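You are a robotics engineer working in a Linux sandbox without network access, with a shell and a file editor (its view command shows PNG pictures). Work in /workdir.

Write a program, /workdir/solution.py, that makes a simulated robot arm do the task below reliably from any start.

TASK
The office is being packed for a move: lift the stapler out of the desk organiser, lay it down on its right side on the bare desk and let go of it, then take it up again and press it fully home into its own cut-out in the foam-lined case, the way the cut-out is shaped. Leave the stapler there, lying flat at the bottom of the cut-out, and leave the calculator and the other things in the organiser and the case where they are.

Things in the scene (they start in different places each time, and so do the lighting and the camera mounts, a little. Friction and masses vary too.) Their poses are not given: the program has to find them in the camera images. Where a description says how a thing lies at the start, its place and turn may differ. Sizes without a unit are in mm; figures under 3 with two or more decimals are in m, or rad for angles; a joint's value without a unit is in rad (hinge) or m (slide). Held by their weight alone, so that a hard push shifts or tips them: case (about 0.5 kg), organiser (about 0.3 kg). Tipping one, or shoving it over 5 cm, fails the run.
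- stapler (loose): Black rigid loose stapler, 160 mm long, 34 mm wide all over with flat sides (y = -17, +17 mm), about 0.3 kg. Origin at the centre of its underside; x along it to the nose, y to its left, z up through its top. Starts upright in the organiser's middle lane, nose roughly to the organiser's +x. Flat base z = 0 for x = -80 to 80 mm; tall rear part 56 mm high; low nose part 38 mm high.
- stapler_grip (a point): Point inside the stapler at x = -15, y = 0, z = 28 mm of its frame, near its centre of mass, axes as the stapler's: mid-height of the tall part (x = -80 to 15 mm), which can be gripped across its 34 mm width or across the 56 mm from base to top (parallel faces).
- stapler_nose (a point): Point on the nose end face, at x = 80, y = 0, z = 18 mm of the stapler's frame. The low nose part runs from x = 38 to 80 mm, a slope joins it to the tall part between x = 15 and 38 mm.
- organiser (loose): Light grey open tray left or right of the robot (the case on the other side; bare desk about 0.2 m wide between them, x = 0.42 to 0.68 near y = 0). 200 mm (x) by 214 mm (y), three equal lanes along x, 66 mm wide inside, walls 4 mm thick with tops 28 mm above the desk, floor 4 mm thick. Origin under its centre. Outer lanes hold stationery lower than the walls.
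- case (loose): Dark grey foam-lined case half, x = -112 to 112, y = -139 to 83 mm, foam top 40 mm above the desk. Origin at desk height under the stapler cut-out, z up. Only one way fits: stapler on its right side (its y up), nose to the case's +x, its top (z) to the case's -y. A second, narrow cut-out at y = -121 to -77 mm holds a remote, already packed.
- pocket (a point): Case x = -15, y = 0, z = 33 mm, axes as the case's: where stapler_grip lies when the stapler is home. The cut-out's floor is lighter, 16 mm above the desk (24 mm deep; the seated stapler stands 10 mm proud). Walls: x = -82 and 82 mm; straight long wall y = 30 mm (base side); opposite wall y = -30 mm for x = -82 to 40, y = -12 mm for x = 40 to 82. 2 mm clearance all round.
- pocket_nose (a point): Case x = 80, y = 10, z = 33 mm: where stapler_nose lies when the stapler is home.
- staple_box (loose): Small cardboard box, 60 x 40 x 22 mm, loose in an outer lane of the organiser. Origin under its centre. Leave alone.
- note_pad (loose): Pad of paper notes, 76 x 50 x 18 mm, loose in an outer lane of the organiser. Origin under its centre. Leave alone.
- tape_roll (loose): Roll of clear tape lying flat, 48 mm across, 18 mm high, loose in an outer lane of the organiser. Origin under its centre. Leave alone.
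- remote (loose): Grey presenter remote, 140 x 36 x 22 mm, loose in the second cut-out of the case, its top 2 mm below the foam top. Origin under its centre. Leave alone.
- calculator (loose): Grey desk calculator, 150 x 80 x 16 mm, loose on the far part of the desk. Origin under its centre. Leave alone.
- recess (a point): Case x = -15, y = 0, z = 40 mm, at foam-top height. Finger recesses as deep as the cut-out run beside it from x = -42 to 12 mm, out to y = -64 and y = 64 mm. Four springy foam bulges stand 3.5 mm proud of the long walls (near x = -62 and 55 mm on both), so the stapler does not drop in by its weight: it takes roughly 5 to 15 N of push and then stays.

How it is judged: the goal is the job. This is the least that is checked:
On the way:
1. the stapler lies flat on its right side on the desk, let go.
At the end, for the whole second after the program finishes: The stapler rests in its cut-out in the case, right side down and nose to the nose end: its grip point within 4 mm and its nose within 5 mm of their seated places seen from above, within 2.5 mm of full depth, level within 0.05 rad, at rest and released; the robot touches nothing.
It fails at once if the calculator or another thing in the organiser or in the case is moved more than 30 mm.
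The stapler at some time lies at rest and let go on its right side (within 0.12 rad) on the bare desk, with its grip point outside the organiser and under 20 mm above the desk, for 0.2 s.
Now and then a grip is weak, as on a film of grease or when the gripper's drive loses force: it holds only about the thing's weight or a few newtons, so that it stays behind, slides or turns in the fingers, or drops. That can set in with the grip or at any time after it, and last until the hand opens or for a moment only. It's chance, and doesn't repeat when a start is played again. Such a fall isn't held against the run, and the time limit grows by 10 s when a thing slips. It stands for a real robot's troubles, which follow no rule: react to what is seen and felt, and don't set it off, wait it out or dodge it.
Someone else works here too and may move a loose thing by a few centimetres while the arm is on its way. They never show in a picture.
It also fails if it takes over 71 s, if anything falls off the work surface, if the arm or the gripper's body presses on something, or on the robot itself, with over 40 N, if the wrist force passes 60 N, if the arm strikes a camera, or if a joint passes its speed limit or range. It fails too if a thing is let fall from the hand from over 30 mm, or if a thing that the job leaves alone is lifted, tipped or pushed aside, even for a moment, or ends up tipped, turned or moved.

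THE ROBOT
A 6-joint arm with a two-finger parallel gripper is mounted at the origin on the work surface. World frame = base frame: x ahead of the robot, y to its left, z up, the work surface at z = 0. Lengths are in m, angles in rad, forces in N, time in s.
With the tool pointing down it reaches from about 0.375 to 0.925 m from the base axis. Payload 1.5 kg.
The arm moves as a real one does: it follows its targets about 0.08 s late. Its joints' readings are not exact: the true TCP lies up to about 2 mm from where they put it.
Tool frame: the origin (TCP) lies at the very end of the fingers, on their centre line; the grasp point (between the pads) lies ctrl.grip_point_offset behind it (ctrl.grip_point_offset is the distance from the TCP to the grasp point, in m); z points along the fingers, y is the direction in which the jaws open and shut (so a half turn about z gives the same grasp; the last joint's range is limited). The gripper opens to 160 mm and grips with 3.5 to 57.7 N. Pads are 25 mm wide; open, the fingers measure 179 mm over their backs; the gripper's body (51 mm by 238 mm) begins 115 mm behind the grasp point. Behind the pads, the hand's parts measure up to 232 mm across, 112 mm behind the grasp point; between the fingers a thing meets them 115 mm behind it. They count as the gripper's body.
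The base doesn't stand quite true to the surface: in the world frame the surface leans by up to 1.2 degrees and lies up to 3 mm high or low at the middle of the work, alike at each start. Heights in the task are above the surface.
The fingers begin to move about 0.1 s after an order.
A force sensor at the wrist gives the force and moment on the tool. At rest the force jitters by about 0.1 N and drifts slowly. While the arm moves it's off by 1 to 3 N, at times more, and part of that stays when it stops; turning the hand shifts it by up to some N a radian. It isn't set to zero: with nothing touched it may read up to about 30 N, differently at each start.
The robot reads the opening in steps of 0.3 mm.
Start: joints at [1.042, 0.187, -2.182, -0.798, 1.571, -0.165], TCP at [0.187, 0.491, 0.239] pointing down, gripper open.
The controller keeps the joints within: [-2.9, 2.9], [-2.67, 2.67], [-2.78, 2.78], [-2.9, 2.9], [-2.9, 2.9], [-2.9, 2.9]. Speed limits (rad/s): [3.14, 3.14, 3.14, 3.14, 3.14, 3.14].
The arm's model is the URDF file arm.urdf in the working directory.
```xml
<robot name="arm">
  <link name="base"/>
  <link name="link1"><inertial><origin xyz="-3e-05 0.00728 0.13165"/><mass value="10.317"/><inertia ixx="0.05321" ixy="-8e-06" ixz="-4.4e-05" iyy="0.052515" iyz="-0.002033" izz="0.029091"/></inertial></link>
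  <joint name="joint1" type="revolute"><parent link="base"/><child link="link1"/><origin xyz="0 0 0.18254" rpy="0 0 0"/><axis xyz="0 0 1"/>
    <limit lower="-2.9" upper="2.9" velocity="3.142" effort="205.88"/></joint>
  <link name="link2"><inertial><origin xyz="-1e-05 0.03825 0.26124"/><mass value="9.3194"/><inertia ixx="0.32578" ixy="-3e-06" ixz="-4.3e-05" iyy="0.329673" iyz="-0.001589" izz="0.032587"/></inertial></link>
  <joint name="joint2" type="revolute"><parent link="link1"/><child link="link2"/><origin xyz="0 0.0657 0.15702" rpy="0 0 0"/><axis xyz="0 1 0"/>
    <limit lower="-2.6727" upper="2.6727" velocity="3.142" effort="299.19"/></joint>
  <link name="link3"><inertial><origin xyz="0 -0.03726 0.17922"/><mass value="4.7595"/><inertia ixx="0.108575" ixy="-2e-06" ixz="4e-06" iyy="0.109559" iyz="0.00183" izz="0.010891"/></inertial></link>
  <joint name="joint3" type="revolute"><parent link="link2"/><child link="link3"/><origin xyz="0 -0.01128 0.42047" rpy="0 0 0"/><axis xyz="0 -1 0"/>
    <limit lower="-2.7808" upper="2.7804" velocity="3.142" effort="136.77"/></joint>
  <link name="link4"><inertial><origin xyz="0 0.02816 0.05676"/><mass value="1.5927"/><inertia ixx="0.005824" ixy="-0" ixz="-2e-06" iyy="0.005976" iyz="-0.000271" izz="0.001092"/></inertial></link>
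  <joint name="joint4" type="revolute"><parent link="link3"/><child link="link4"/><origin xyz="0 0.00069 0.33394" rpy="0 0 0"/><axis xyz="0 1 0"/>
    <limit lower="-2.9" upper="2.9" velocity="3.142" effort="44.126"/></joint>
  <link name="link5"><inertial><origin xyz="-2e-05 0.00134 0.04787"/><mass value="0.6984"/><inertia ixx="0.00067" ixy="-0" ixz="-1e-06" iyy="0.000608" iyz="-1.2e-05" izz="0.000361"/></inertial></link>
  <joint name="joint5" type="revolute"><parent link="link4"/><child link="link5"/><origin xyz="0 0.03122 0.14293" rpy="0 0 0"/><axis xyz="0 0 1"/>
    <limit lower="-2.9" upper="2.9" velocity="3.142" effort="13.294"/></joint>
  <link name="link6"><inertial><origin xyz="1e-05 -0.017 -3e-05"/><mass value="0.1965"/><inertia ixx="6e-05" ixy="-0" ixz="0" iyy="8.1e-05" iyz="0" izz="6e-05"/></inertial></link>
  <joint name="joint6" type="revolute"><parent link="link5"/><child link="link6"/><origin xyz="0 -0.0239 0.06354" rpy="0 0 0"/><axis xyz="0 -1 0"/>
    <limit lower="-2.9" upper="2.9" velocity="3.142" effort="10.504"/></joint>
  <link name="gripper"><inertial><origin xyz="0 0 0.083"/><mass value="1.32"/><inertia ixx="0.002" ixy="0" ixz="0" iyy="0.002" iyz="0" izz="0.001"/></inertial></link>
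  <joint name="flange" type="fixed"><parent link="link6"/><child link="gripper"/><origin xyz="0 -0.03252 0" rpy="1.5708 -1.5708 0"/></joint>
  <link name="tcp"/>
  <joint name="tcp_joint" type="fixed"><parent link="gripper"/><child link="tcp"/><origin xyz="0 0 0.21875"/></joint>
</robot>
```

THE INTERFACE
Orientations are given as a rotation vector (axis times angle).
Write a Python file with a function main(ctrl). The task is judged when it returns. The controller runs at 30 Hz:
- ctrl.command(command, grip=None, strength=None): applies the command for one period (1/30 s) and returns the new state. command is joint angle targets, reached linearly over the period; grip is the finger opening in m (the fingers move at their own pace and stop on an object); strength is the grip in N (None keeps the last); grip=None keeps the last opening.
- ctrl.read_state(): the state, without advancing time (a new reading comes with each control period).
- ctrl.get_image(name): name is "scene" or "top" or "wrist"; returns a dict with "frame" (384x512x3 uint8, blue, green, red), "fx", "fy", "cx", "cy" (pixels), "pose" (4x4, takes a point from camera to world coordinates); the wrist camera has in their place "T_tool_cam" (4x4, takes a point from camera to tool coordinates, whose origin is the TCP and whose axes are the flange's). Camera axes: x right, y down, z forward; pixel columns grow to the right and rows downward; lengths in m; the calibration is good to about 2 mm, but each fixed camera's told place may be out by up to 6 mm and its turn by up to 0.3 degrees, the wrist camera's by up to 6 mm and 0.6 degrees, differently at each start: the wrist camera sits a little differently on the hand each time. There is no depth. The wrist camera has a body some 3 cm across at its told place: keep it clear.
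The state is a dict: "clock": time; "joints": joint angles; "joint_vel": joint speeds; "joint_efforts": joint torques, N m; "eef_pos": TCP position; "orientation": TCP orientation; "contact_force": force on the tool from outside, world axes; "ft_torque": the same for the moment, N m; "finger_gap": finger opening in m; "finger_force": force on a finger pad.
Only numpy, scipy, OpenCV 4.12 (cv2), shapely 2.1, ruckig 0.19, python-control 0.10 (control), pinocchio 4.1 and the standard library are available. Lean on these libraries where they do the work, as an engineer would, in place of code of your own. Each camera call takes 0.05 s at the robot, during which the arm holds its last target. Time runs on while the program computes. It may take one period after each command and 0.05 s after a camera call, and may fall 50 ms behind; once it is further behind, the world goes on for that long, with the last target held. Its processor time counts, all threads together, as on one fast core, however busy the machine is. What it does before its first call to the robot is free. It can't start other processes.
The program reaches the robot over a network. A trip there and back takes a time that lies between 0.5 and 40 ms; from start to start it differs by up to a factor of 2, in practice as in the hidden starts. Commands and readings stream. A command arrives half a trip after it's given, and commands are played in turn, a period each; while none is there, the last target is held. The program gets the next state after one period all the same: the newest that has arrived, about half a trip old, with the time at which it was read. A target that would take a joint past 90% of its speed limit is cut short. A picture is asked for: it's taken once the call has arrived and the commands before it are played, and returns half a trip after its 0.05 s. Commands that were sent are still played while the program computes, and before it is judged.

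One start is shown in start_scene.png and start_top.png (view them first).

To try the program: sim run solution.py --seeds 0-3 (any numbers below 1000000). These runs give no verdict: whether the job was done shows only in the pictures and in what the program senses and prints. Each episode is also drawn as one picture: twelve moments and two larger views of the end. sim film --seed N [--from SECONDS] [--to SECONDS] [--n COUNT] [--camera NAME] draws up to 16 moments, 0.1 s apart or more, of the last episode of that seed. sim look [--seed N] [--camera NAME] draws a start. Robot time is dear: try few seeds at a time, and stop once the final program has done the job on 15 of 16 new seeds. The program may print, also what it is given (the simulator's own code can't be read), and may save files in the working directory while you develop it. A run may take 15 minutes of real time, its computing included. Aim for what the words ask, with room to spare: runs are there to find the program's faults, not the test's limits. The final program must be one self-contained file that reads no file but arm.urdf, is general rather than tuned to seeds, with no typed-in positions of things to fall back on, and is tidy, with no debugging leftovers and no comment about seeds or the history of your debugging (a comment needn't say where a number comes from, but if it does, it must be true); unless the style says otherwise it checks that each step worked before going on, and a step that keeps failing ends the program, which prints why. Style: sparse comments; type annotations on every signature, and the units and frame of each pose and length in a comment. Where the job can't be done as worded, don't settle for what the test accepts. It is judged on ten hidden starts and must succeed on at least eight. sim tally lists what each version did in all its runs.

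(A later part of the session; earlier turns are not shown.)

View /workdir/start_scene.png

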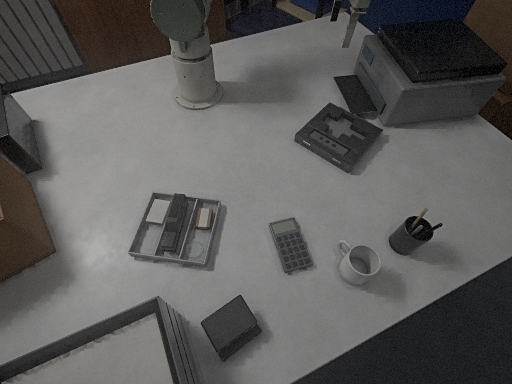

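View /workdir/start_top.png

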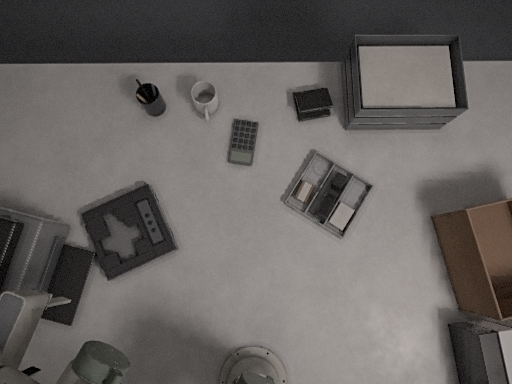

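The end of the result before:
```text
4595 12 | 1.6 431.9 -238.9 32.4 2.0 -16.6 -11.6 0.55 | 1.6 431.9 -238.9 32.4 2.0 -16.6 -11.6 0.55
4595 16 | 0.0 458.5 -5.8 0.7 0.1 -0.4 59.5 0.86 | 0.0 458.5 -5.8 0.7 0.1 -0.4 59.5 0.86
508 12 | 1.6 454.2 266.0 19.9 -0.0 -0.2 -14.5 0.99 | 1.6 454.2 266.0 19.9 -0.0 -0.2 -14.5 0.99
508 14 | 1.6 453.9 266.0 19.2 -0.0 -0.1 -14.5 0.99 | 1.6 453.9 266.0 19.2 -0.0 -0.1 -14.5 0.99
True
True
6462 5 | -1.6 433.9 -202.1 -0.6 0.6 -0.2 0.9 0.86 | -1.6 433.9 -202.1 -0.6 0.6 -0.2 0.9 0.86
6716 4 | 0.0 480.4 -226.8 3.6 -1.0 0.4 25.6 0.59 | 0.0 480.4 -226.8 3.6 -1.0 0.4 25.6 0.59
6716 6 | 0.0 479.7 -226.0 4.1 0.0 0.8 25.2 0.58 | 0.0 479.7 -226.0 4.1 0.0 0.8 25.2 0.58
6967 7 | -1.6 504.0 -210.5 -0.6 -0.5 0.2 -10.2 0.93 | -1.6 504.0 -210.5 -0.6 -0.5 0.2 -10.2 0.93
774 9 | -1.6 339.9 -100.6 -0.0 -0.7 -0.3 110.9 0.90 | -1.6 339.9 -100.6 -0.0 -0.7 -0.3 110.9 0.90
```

```bash
cd /workdir && awk 'length>100{print FNR}' solution.py; md5sum solution.py; sim run solution.py --seeds 300-303
```

```text
583935c82e137bb486394d31d8d96a14  solution.py
seed 300: ran (45.73 s, 2.98 s of it while the program computed)
  peaks (forces smoothed over 0.04 s; joint_speed as a share of its limit): {'wrist_N': 28.57, 'joint_speed': 0.44}
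  printed:
     26.5 s: took the stapler up from its right side on the desk
     43.0 s: pressed: the ends stand [ 0.4 -0.5] mm above home
     44.2 s: the stapler is home
seed 301: ran (53.51 s, 3.44 s of it while the program computed)
  peaks (forces smoothed over 0.04 s; joint_speed as a share of its limit): {'wrist_N': 28.96, 'joint_speed': 0.48}
  printed:
     10.7 s: the stapler slipped out of the fingers
     33.6 s: took the stapler up from its right side on the desk
     50.8 s: pressed: the ends stand [ 0.4 -0.6] mm above home
     52.1 s: the stapler is home
seed 302: ran (56.79 s, 3.06 s of it while the program computed)
  peaks (forces smoothed over 0.04 s; joint_speed as a share of its limit): {'wrist_N': 25.12, 'joint_speed': 0.45}
  printed:
     26.8 s: took the stapler up from its right side on the desk
     45.9 s: pressed: the ends stand [ 2.3 -0.4] mm above home
     54.1 s: pressed: the ends stand [-0.2 -0.4] mm above home
     55.3 s: the stapler is home
seed 303: ran (43.26 s, 2.95 s of it while the program computed)
  peaks (forces smoothed over 0.04 s; joint_speed as a share of its limit): {'wrist_N': 26.5, 'joint_speed': 0.45}
  printed:
     25.8 s: took the stapler up from its right side on the desk
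     40.5 s: pressed: the ends stand [ 0.7 -0.5] mm above home
     41.8 s: the stapler is home
seed 300 drawn, picture: /workdir/pics/film_74_300.png
seed 301 drawn, picture: /workdir/pics/film_74_301.png
seed 302 drawn, picture: /workdir/pics/film_74_302.png
seed 303 drawn, picture: /workdir/pics/film_74_303.png
4 run
```

View /workdir/pics/film_74_302.png

```bash
cd /workdir && sim run solution.py --seeds 304-307
```

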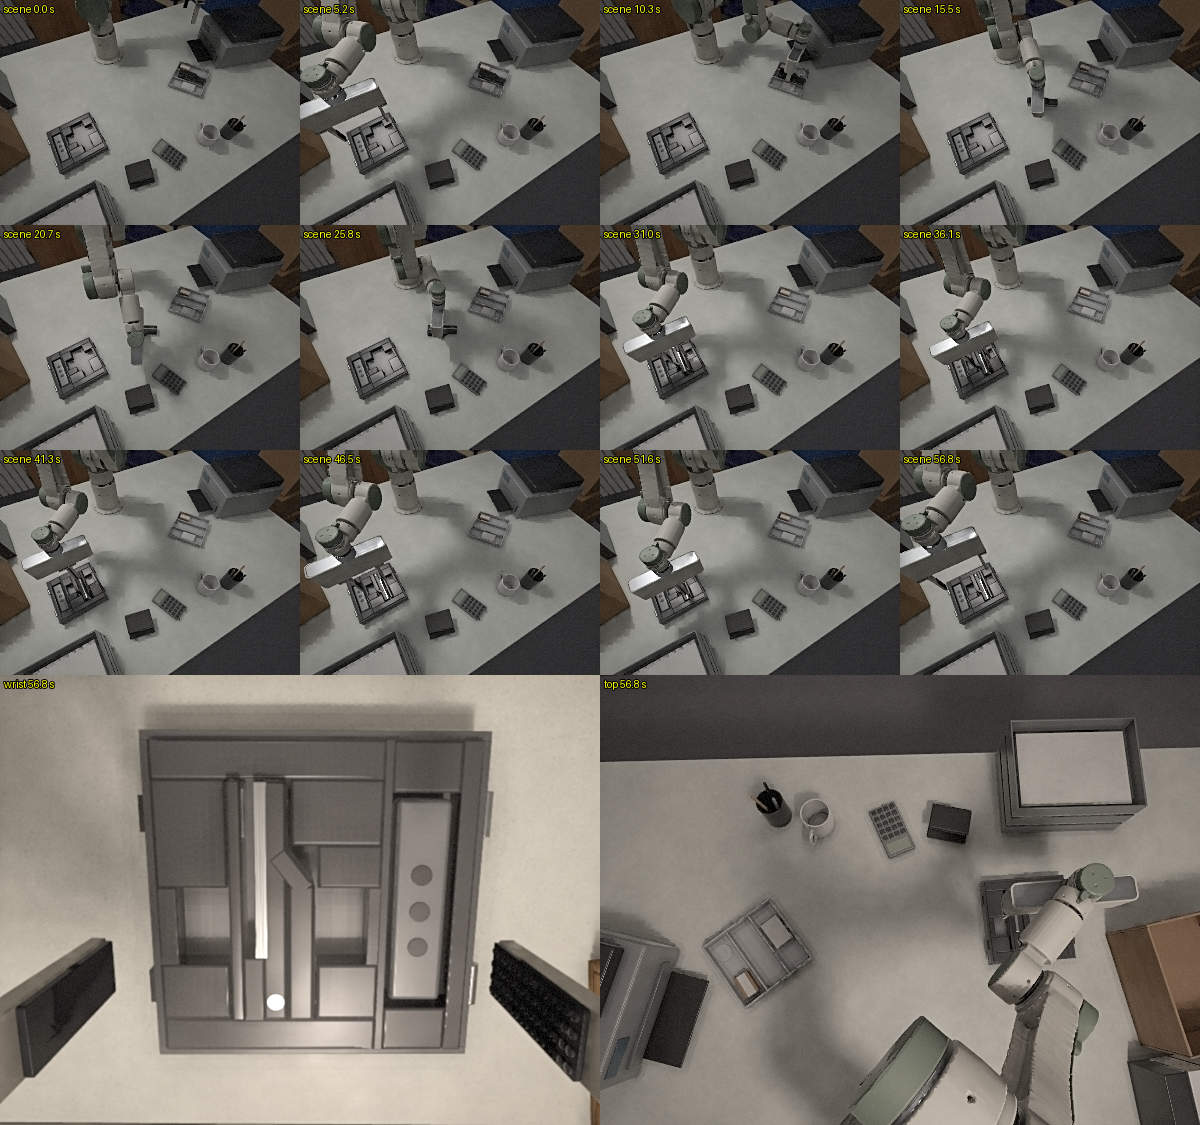

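```text
seed 304: ran (41.82 s, 2.99 s of it while the program computed)
  peaks (forces smoothed over 0.04 s; joint_speed as a share of its limit): {'wrist_N': 28.68, 'joint_speed': 0.5}
  printed:
     24.0 s: took the stapler up from its right side on the desk
     39.1 s: pressed: the ends stand [ 0.1 -0.1] mm above home
     40.3 s: the stapler is home
seed 305: ran (45.78 s, 2.92 s of it while the program computed)
  peaks (forces smoothed over 0.04 s; joint_speed as a share of its limit): {'wrist_N': 30.02, 'joint_speed': 0.51}
  printed:
     26.5 s: took the stapler up from its right side on the desk
     43.1 s: pressed: the ends stand [-0.1 -0.7] mm above home
     44.3 s: the stapler is home
seed 306: ran (47.05 s, 2.93 s of it while the program computed)
  peaks (forces smoothed over 0.04 s; joint_speed as a share of its limit): {'wrist_N': 29.16, 'joint_speed': 0.47}
  printed:
     27.6 s: took the stapler up from its right side on the desk
     44.3 s: pressed: the ends stand [ 0.6 -0.2] mm above home
     45.6 s: the stapler is home
seed 307: ran (43.68 s, 2.87 s of it while the program computed)
  peaks (forces smoothed over 0.04 s; joint_speed as a share of its limit): {'wrist_N': 27.59, 'joint_speed': 0.51}
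  printed:
     24.6 s: took the stapler up from its right side on the desk
     41.0 s: pressed: the ends stand [ 0.5 -0.3] mm above home
     42.2 s: the stapler is home
seed 304 drawn, picture: /workdir/pics/film_78_304.png
seed 305 drawn, picture: /workdir/pics/film_78_305.png
seed 306 drawn, picture: /workdir/pics/film_78_306.png
seed 307 drawn, picture: /workdir/pics/film_78_307.png
4 run
```

```bash
cd /workdir && sim run solution.py --seeds 308-311
```

```text
seed 308: ran (44.35 s, 3.02 s of it while the program computed)
  peaks (forces smoothed over 0.04 s; joint_speed as a share of its limit): {'wrist_N': 26.65, 'joint_speed': 0.5}
  printed:
     26.3 s: took the stapler up from its right side on the desk
     41.6 s: pressed: the ends stand [ 0.5 -0.3] mm above home
     42.9 s: the stapler is home
seed 309: ran (45.0 s, 3.02 s of it while the program computed)
  peaks (forces smoothed over 0.04 s; joint_speed as a share of its limit): {'wrist_N': 29.19, 'joint_speed': 0.46}
  printed:
     25.1 s: took the stapler up from its right side on the desk
     42.3 s: pressed: the ends stand [0.2 0. ] mm above home
     43.5 s: the stapler is home
seed 310: ran (44.59 s, 3.12 s of it while the program computed)
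  peaks (forces smoothed over 0.04 s; joint_speed as a share of its limit): {'wrist_N': 29.14, 'joint_speed': 0.51}
  printed:
     25.6 s: took the stapler up from its right side on the desk
     41.9 s: pressed: the ends stand [ 0.3 -0.6] mm above home
     43.1 s: the stapler is home
seed 311: ran (44.43 s, 3.0 s of it while the program computed)
  peaks (forces smoothed over 0.04 s; joint_speed as a share of its limit): {'wrist_N': 44.28, 'joint_speed': 0.5}
  printed:
     24.8 s: took the stapler up from its right side on the desk
     41.7 s: pressed: the ends stand [ 0.4 -0.8] mm above home
     43.0 s: the stapler is home
seed 308 drawn, picture: /workdir/pics/film_82_308.png
seed 309 drawn, picture: /workdir/pics/film_82_309.png
seed 310 drawn, picture: /workdir/pics/film_82_310.png
seed 311 drawn, picture: /workdir/pics/film_82_311.png
4 run
```

```bash
cd /workdir && sim run solution.py --seeds 312-315; sim tally
```

```text
seed 312: ran (48.66 s, 3.05 s of it while the program computed)
  peaks (forces smoothed over 0.04 s; joint_speed as a share of its limit): {'wrist_N': 28.84, 'joint_speed': 0.51}
  printed:
     27.5 s: took the stapler up from its right side on the desk
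     45.9 s: pressed: the ends stand [ 0.3 -0.1] mm above home
     47.2 s: the stapler is home
seed 313: ran (43.66 s, 2.89 s of it while the program computed)
  peaks (forces smoothed over 0.04 s; joint_speed as a share of its limit): {'wrist_N': 27.41, 'joint_speed': 0.5}
  printed:
     25.3 s: took the stapler up from its right side on the desk
     40.9 s: pressed: the ends stand [-0.1 -0.4] mm above home
     42.2 s: the stapler is home
seed 314: ran (42.83 s, 3.06 s of it while the program computed)
  peaks (forces smoothed over 0.04 s; joint_speed as a share of its limit): {'wrist_N': 27.01, 'joint_speed': 0.5}
  printed:
     25.3 s: took the stapler up from its right side on the desk
     40.1 s: pressed: the ends stand [ 0.4 -0.4] mm above home
     41.3 s: the stapler is home
seed 315: ran (46.22 s, 2.98 s of it while the program computed)
  peaks (forces smoothed over 0.04 s; joint_speed as a share of its limit): {'wrist_N': 29.97, 'joint_speed': 0.5}
  printed:
     25.8 s: took the stapler up from its right side on the desk
     43.5 s: pressed: the ends stand [ 0.  -0.5] mm above home
     44.7 s: the stapler is home
seed 312 drawn, picture: /workdir/pics/film_86_312.png
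seed 313 drawn, picture: /workdir/pics/film_86_313.png
seed 314 drawn, picture: /workdir/pics/film_86_314.png
seed 315 drawn, picture: /workdir/pics/film_86_315.png
4 run
versions 1-2: 4 runs
version 3, dev/run.py: 1 runs, on seeds 1; peak wrist force 60 N, highest fall 0 mm, largest shift of a thing to be left alone 0 mm
version 4, dev/collect2.py: 1 runs, on seeds 3; peak wrist force 15 N, highest fall 0 mm, largest shift of a thing to be left alone 0 mm
version 5, dev/run.py: 2 runs, on seeds 1-2; peak wrist force 31 N, highest fall 12 mm, largest shift of a thing to be left alone 34 mm
version 6, dev/run.py: 11 runs, on seeds 3-10,105,250; peak wrist force 63 N, highest fall 5 mm, largest shift of a thing to be left alone 326 mm
version 7, dev/inj.py: 8 runs, on seeds 11-15; peak wrist force 55 N, highest fall 25 mm, largest shift of a thing to be left alone 17 mm
version 8, solution.py: 4 runs, on seeds 100-103; peak wrist force 37 N, highest fall 3 mm, largest shift of a thing to be left alone 11 mm
version 9, dev/short.py: 1 runs, on seeds 100; peak wrist force 5 N, highest fall 0 mm, largest shift of a thing to be left alone 0 mm
version 10, solution.py: 2 runs, on seeds 100,103; peak wrist force 30 N, highest fall 0 mm, largest shift of a thing to be left alone 0 mm
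version 11, solution.py: 4 runs, on seeds 104-107; peak wrist force 31 N, highest fall 0 mm, largest shift of a thing to be left alone 0 mm
version 12, dev/grab.py: 30 runs, on seeds 14-17,105,216-230,246-255; peak wrist force 0 N, highest fall 0 mm, largest shift of a thing to be left alone 0 mm
version 13, solution.py: 2 runs, on seeds 247,250; peak wrist force 30 N, highest fall 0 mm, largest shift of a thing to be left alone 0 mm
version 14, solution.py as it stands: 16 runs, on seeds 300-315; peak wrist force 44 N, highest fall 0 mm, largest shift of a thing to be left alone 0 mm
```

```bash
cd /workdir && python3 -c "
import cv2,glob,numpy as np
I=[]
for s in range(300,316):
    f=cv2.imread(glob.glob(f'pics/film_*_{s}.png')[0])[675:,:600]; f=cv2.resize(f,(480,360),interpolation=cv2.INTER_AREA); cv2.putText(f,str(s),(400,30),0,.8,(0,0,255),2); I.append(f)
cv2.imwrite('m.png',np.vstack([np.hstack(I[k:k+4]) for k in range(0,16,4)]))"; sim film --seed 311 --from 12 --to 36 --n 16 --camera wrist; md5sum solution.py; python3 - <<'EOF'
import ast,re
src=open('/workdir/solution.py').read(); t=ast.parse(src)
for n in ast.walk(t):
    if isinstance(n,ast.FunctionDef):
        if n.returns is None or any(a.annotation is None and a.arg!='self' for a in n.args.args): print('untyped',n.name)
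names={n.name for n in ast.walk(t) if isinstance(n,(ast.FunctionDef,ast.ClassDef))}|{n.id for n in ast.walk(t) if isinstance(n,ast.Name) and isinstance(n.ctx,ast.Store)}
print('used once:',[n for n in names if len(re.findall(r'\b'+n+r'\b',src))<2]); print(re.findall('(?i)seed|debug',src), len(src.splitlines()))
EOF
```

View /workdir/m.png

View /workdir/pics/part_7_311.png

```text
picture: /workdir/pics/part_7_311.png
583935c82e137bb486394d31d8d96a14  solution.py
used once: ['main']
[] 1209
```

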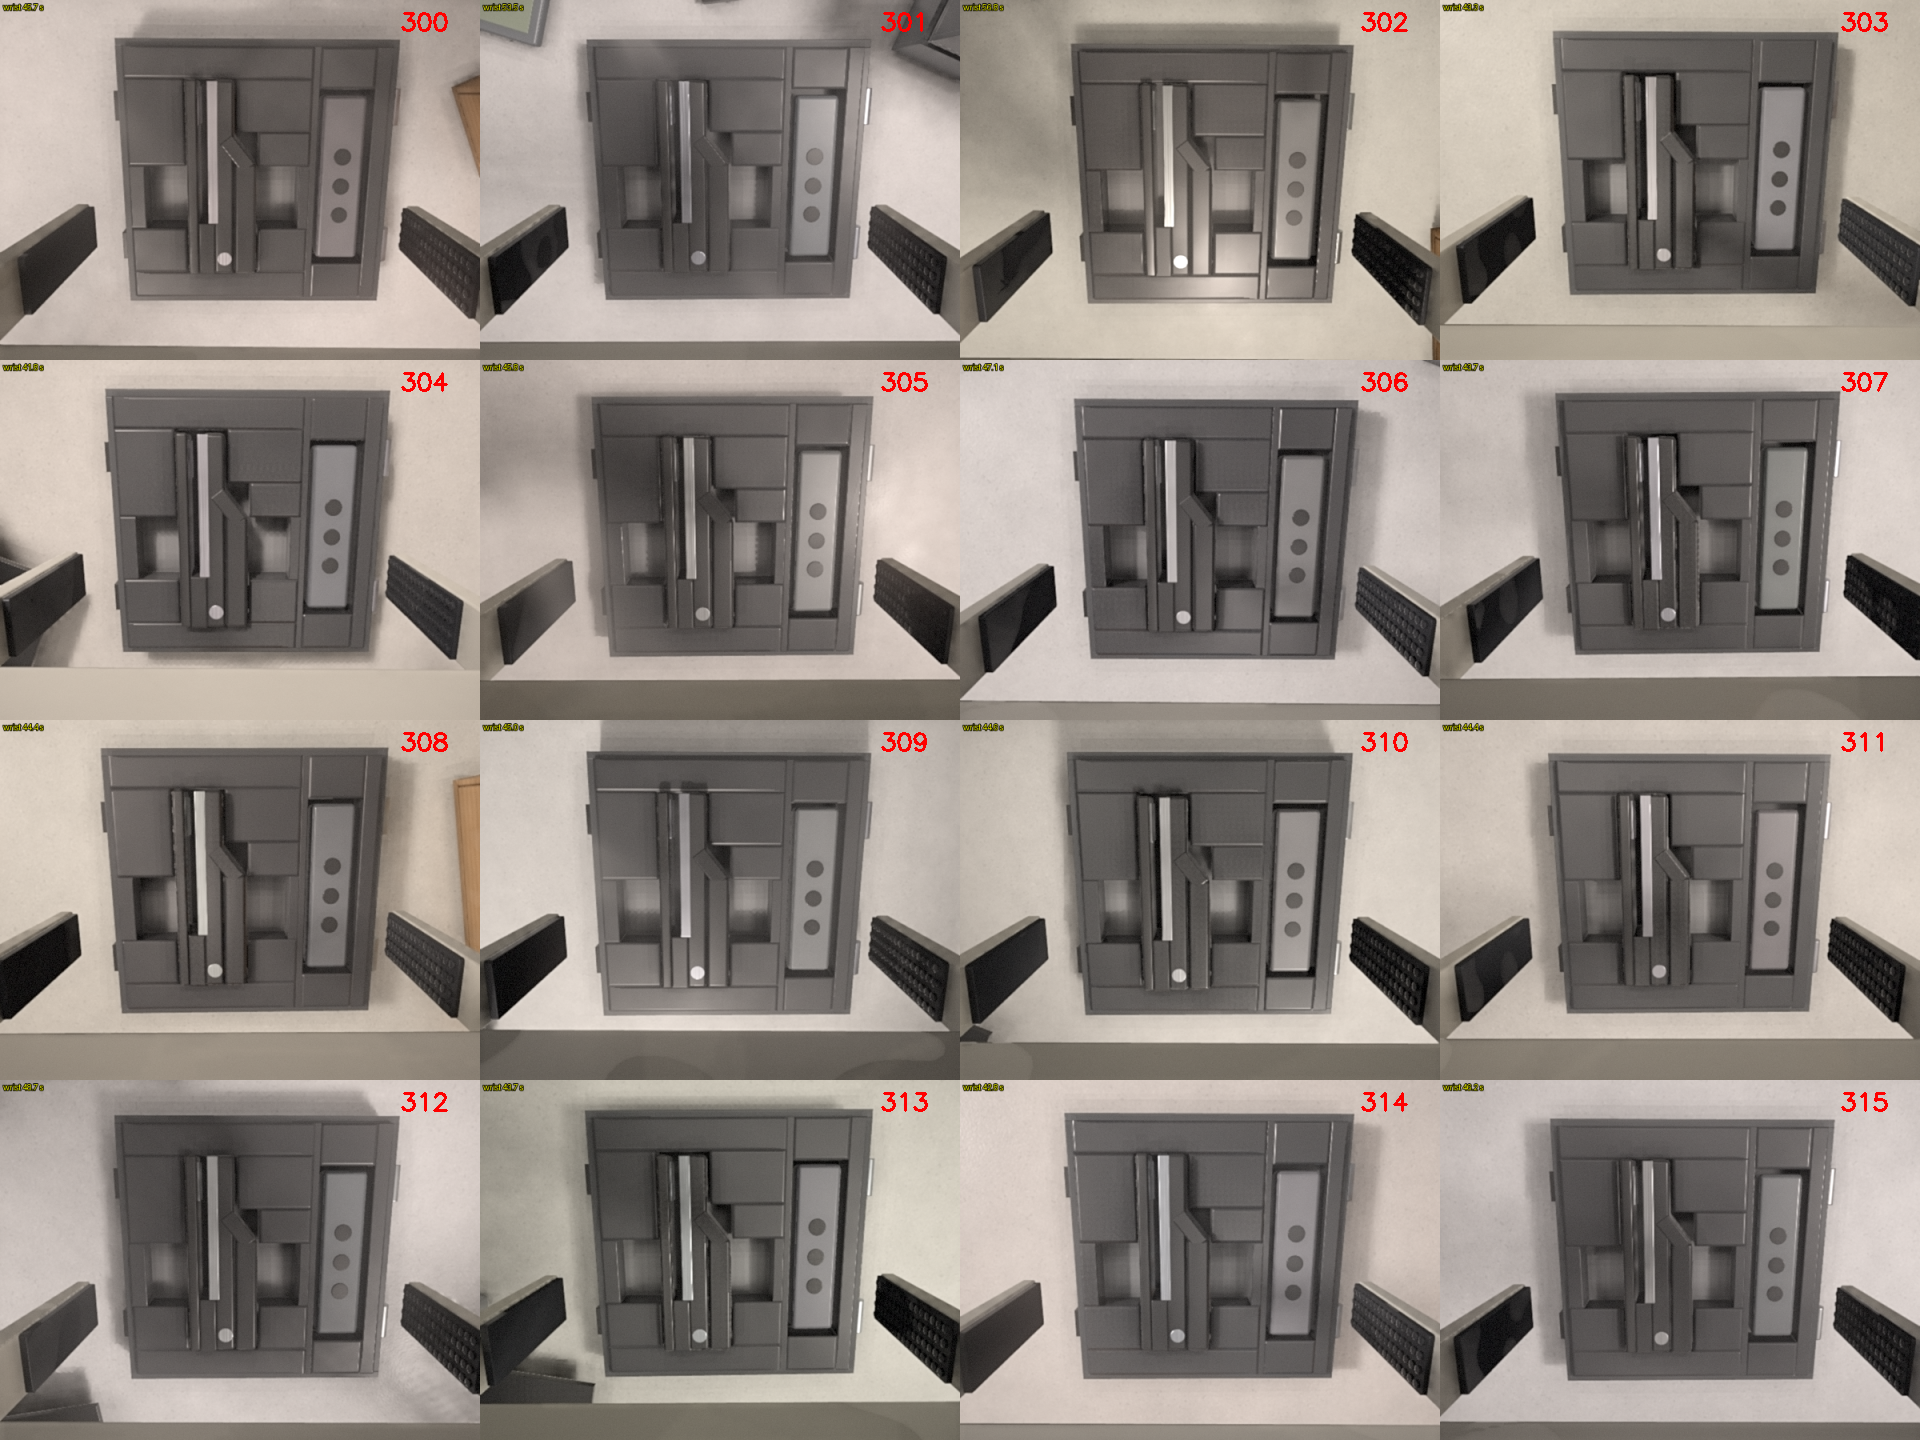

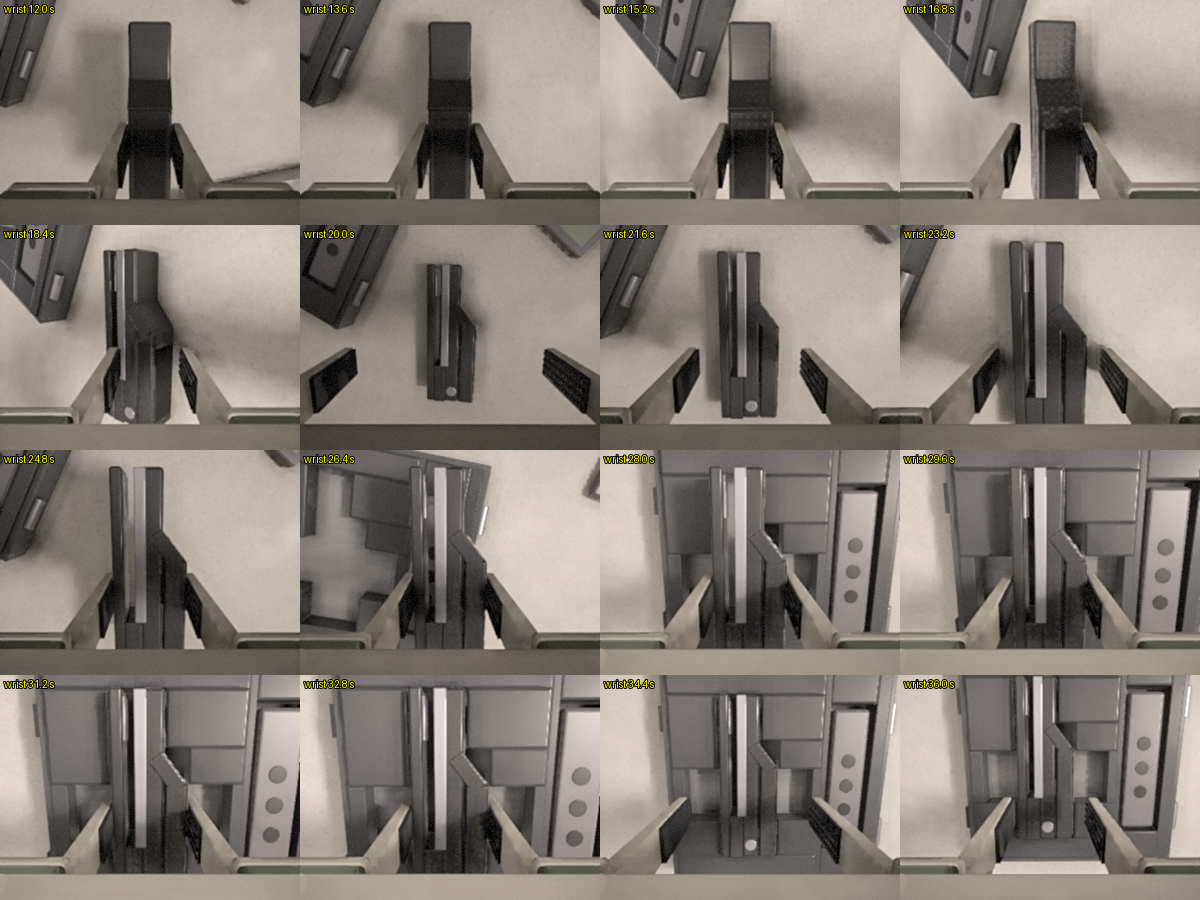

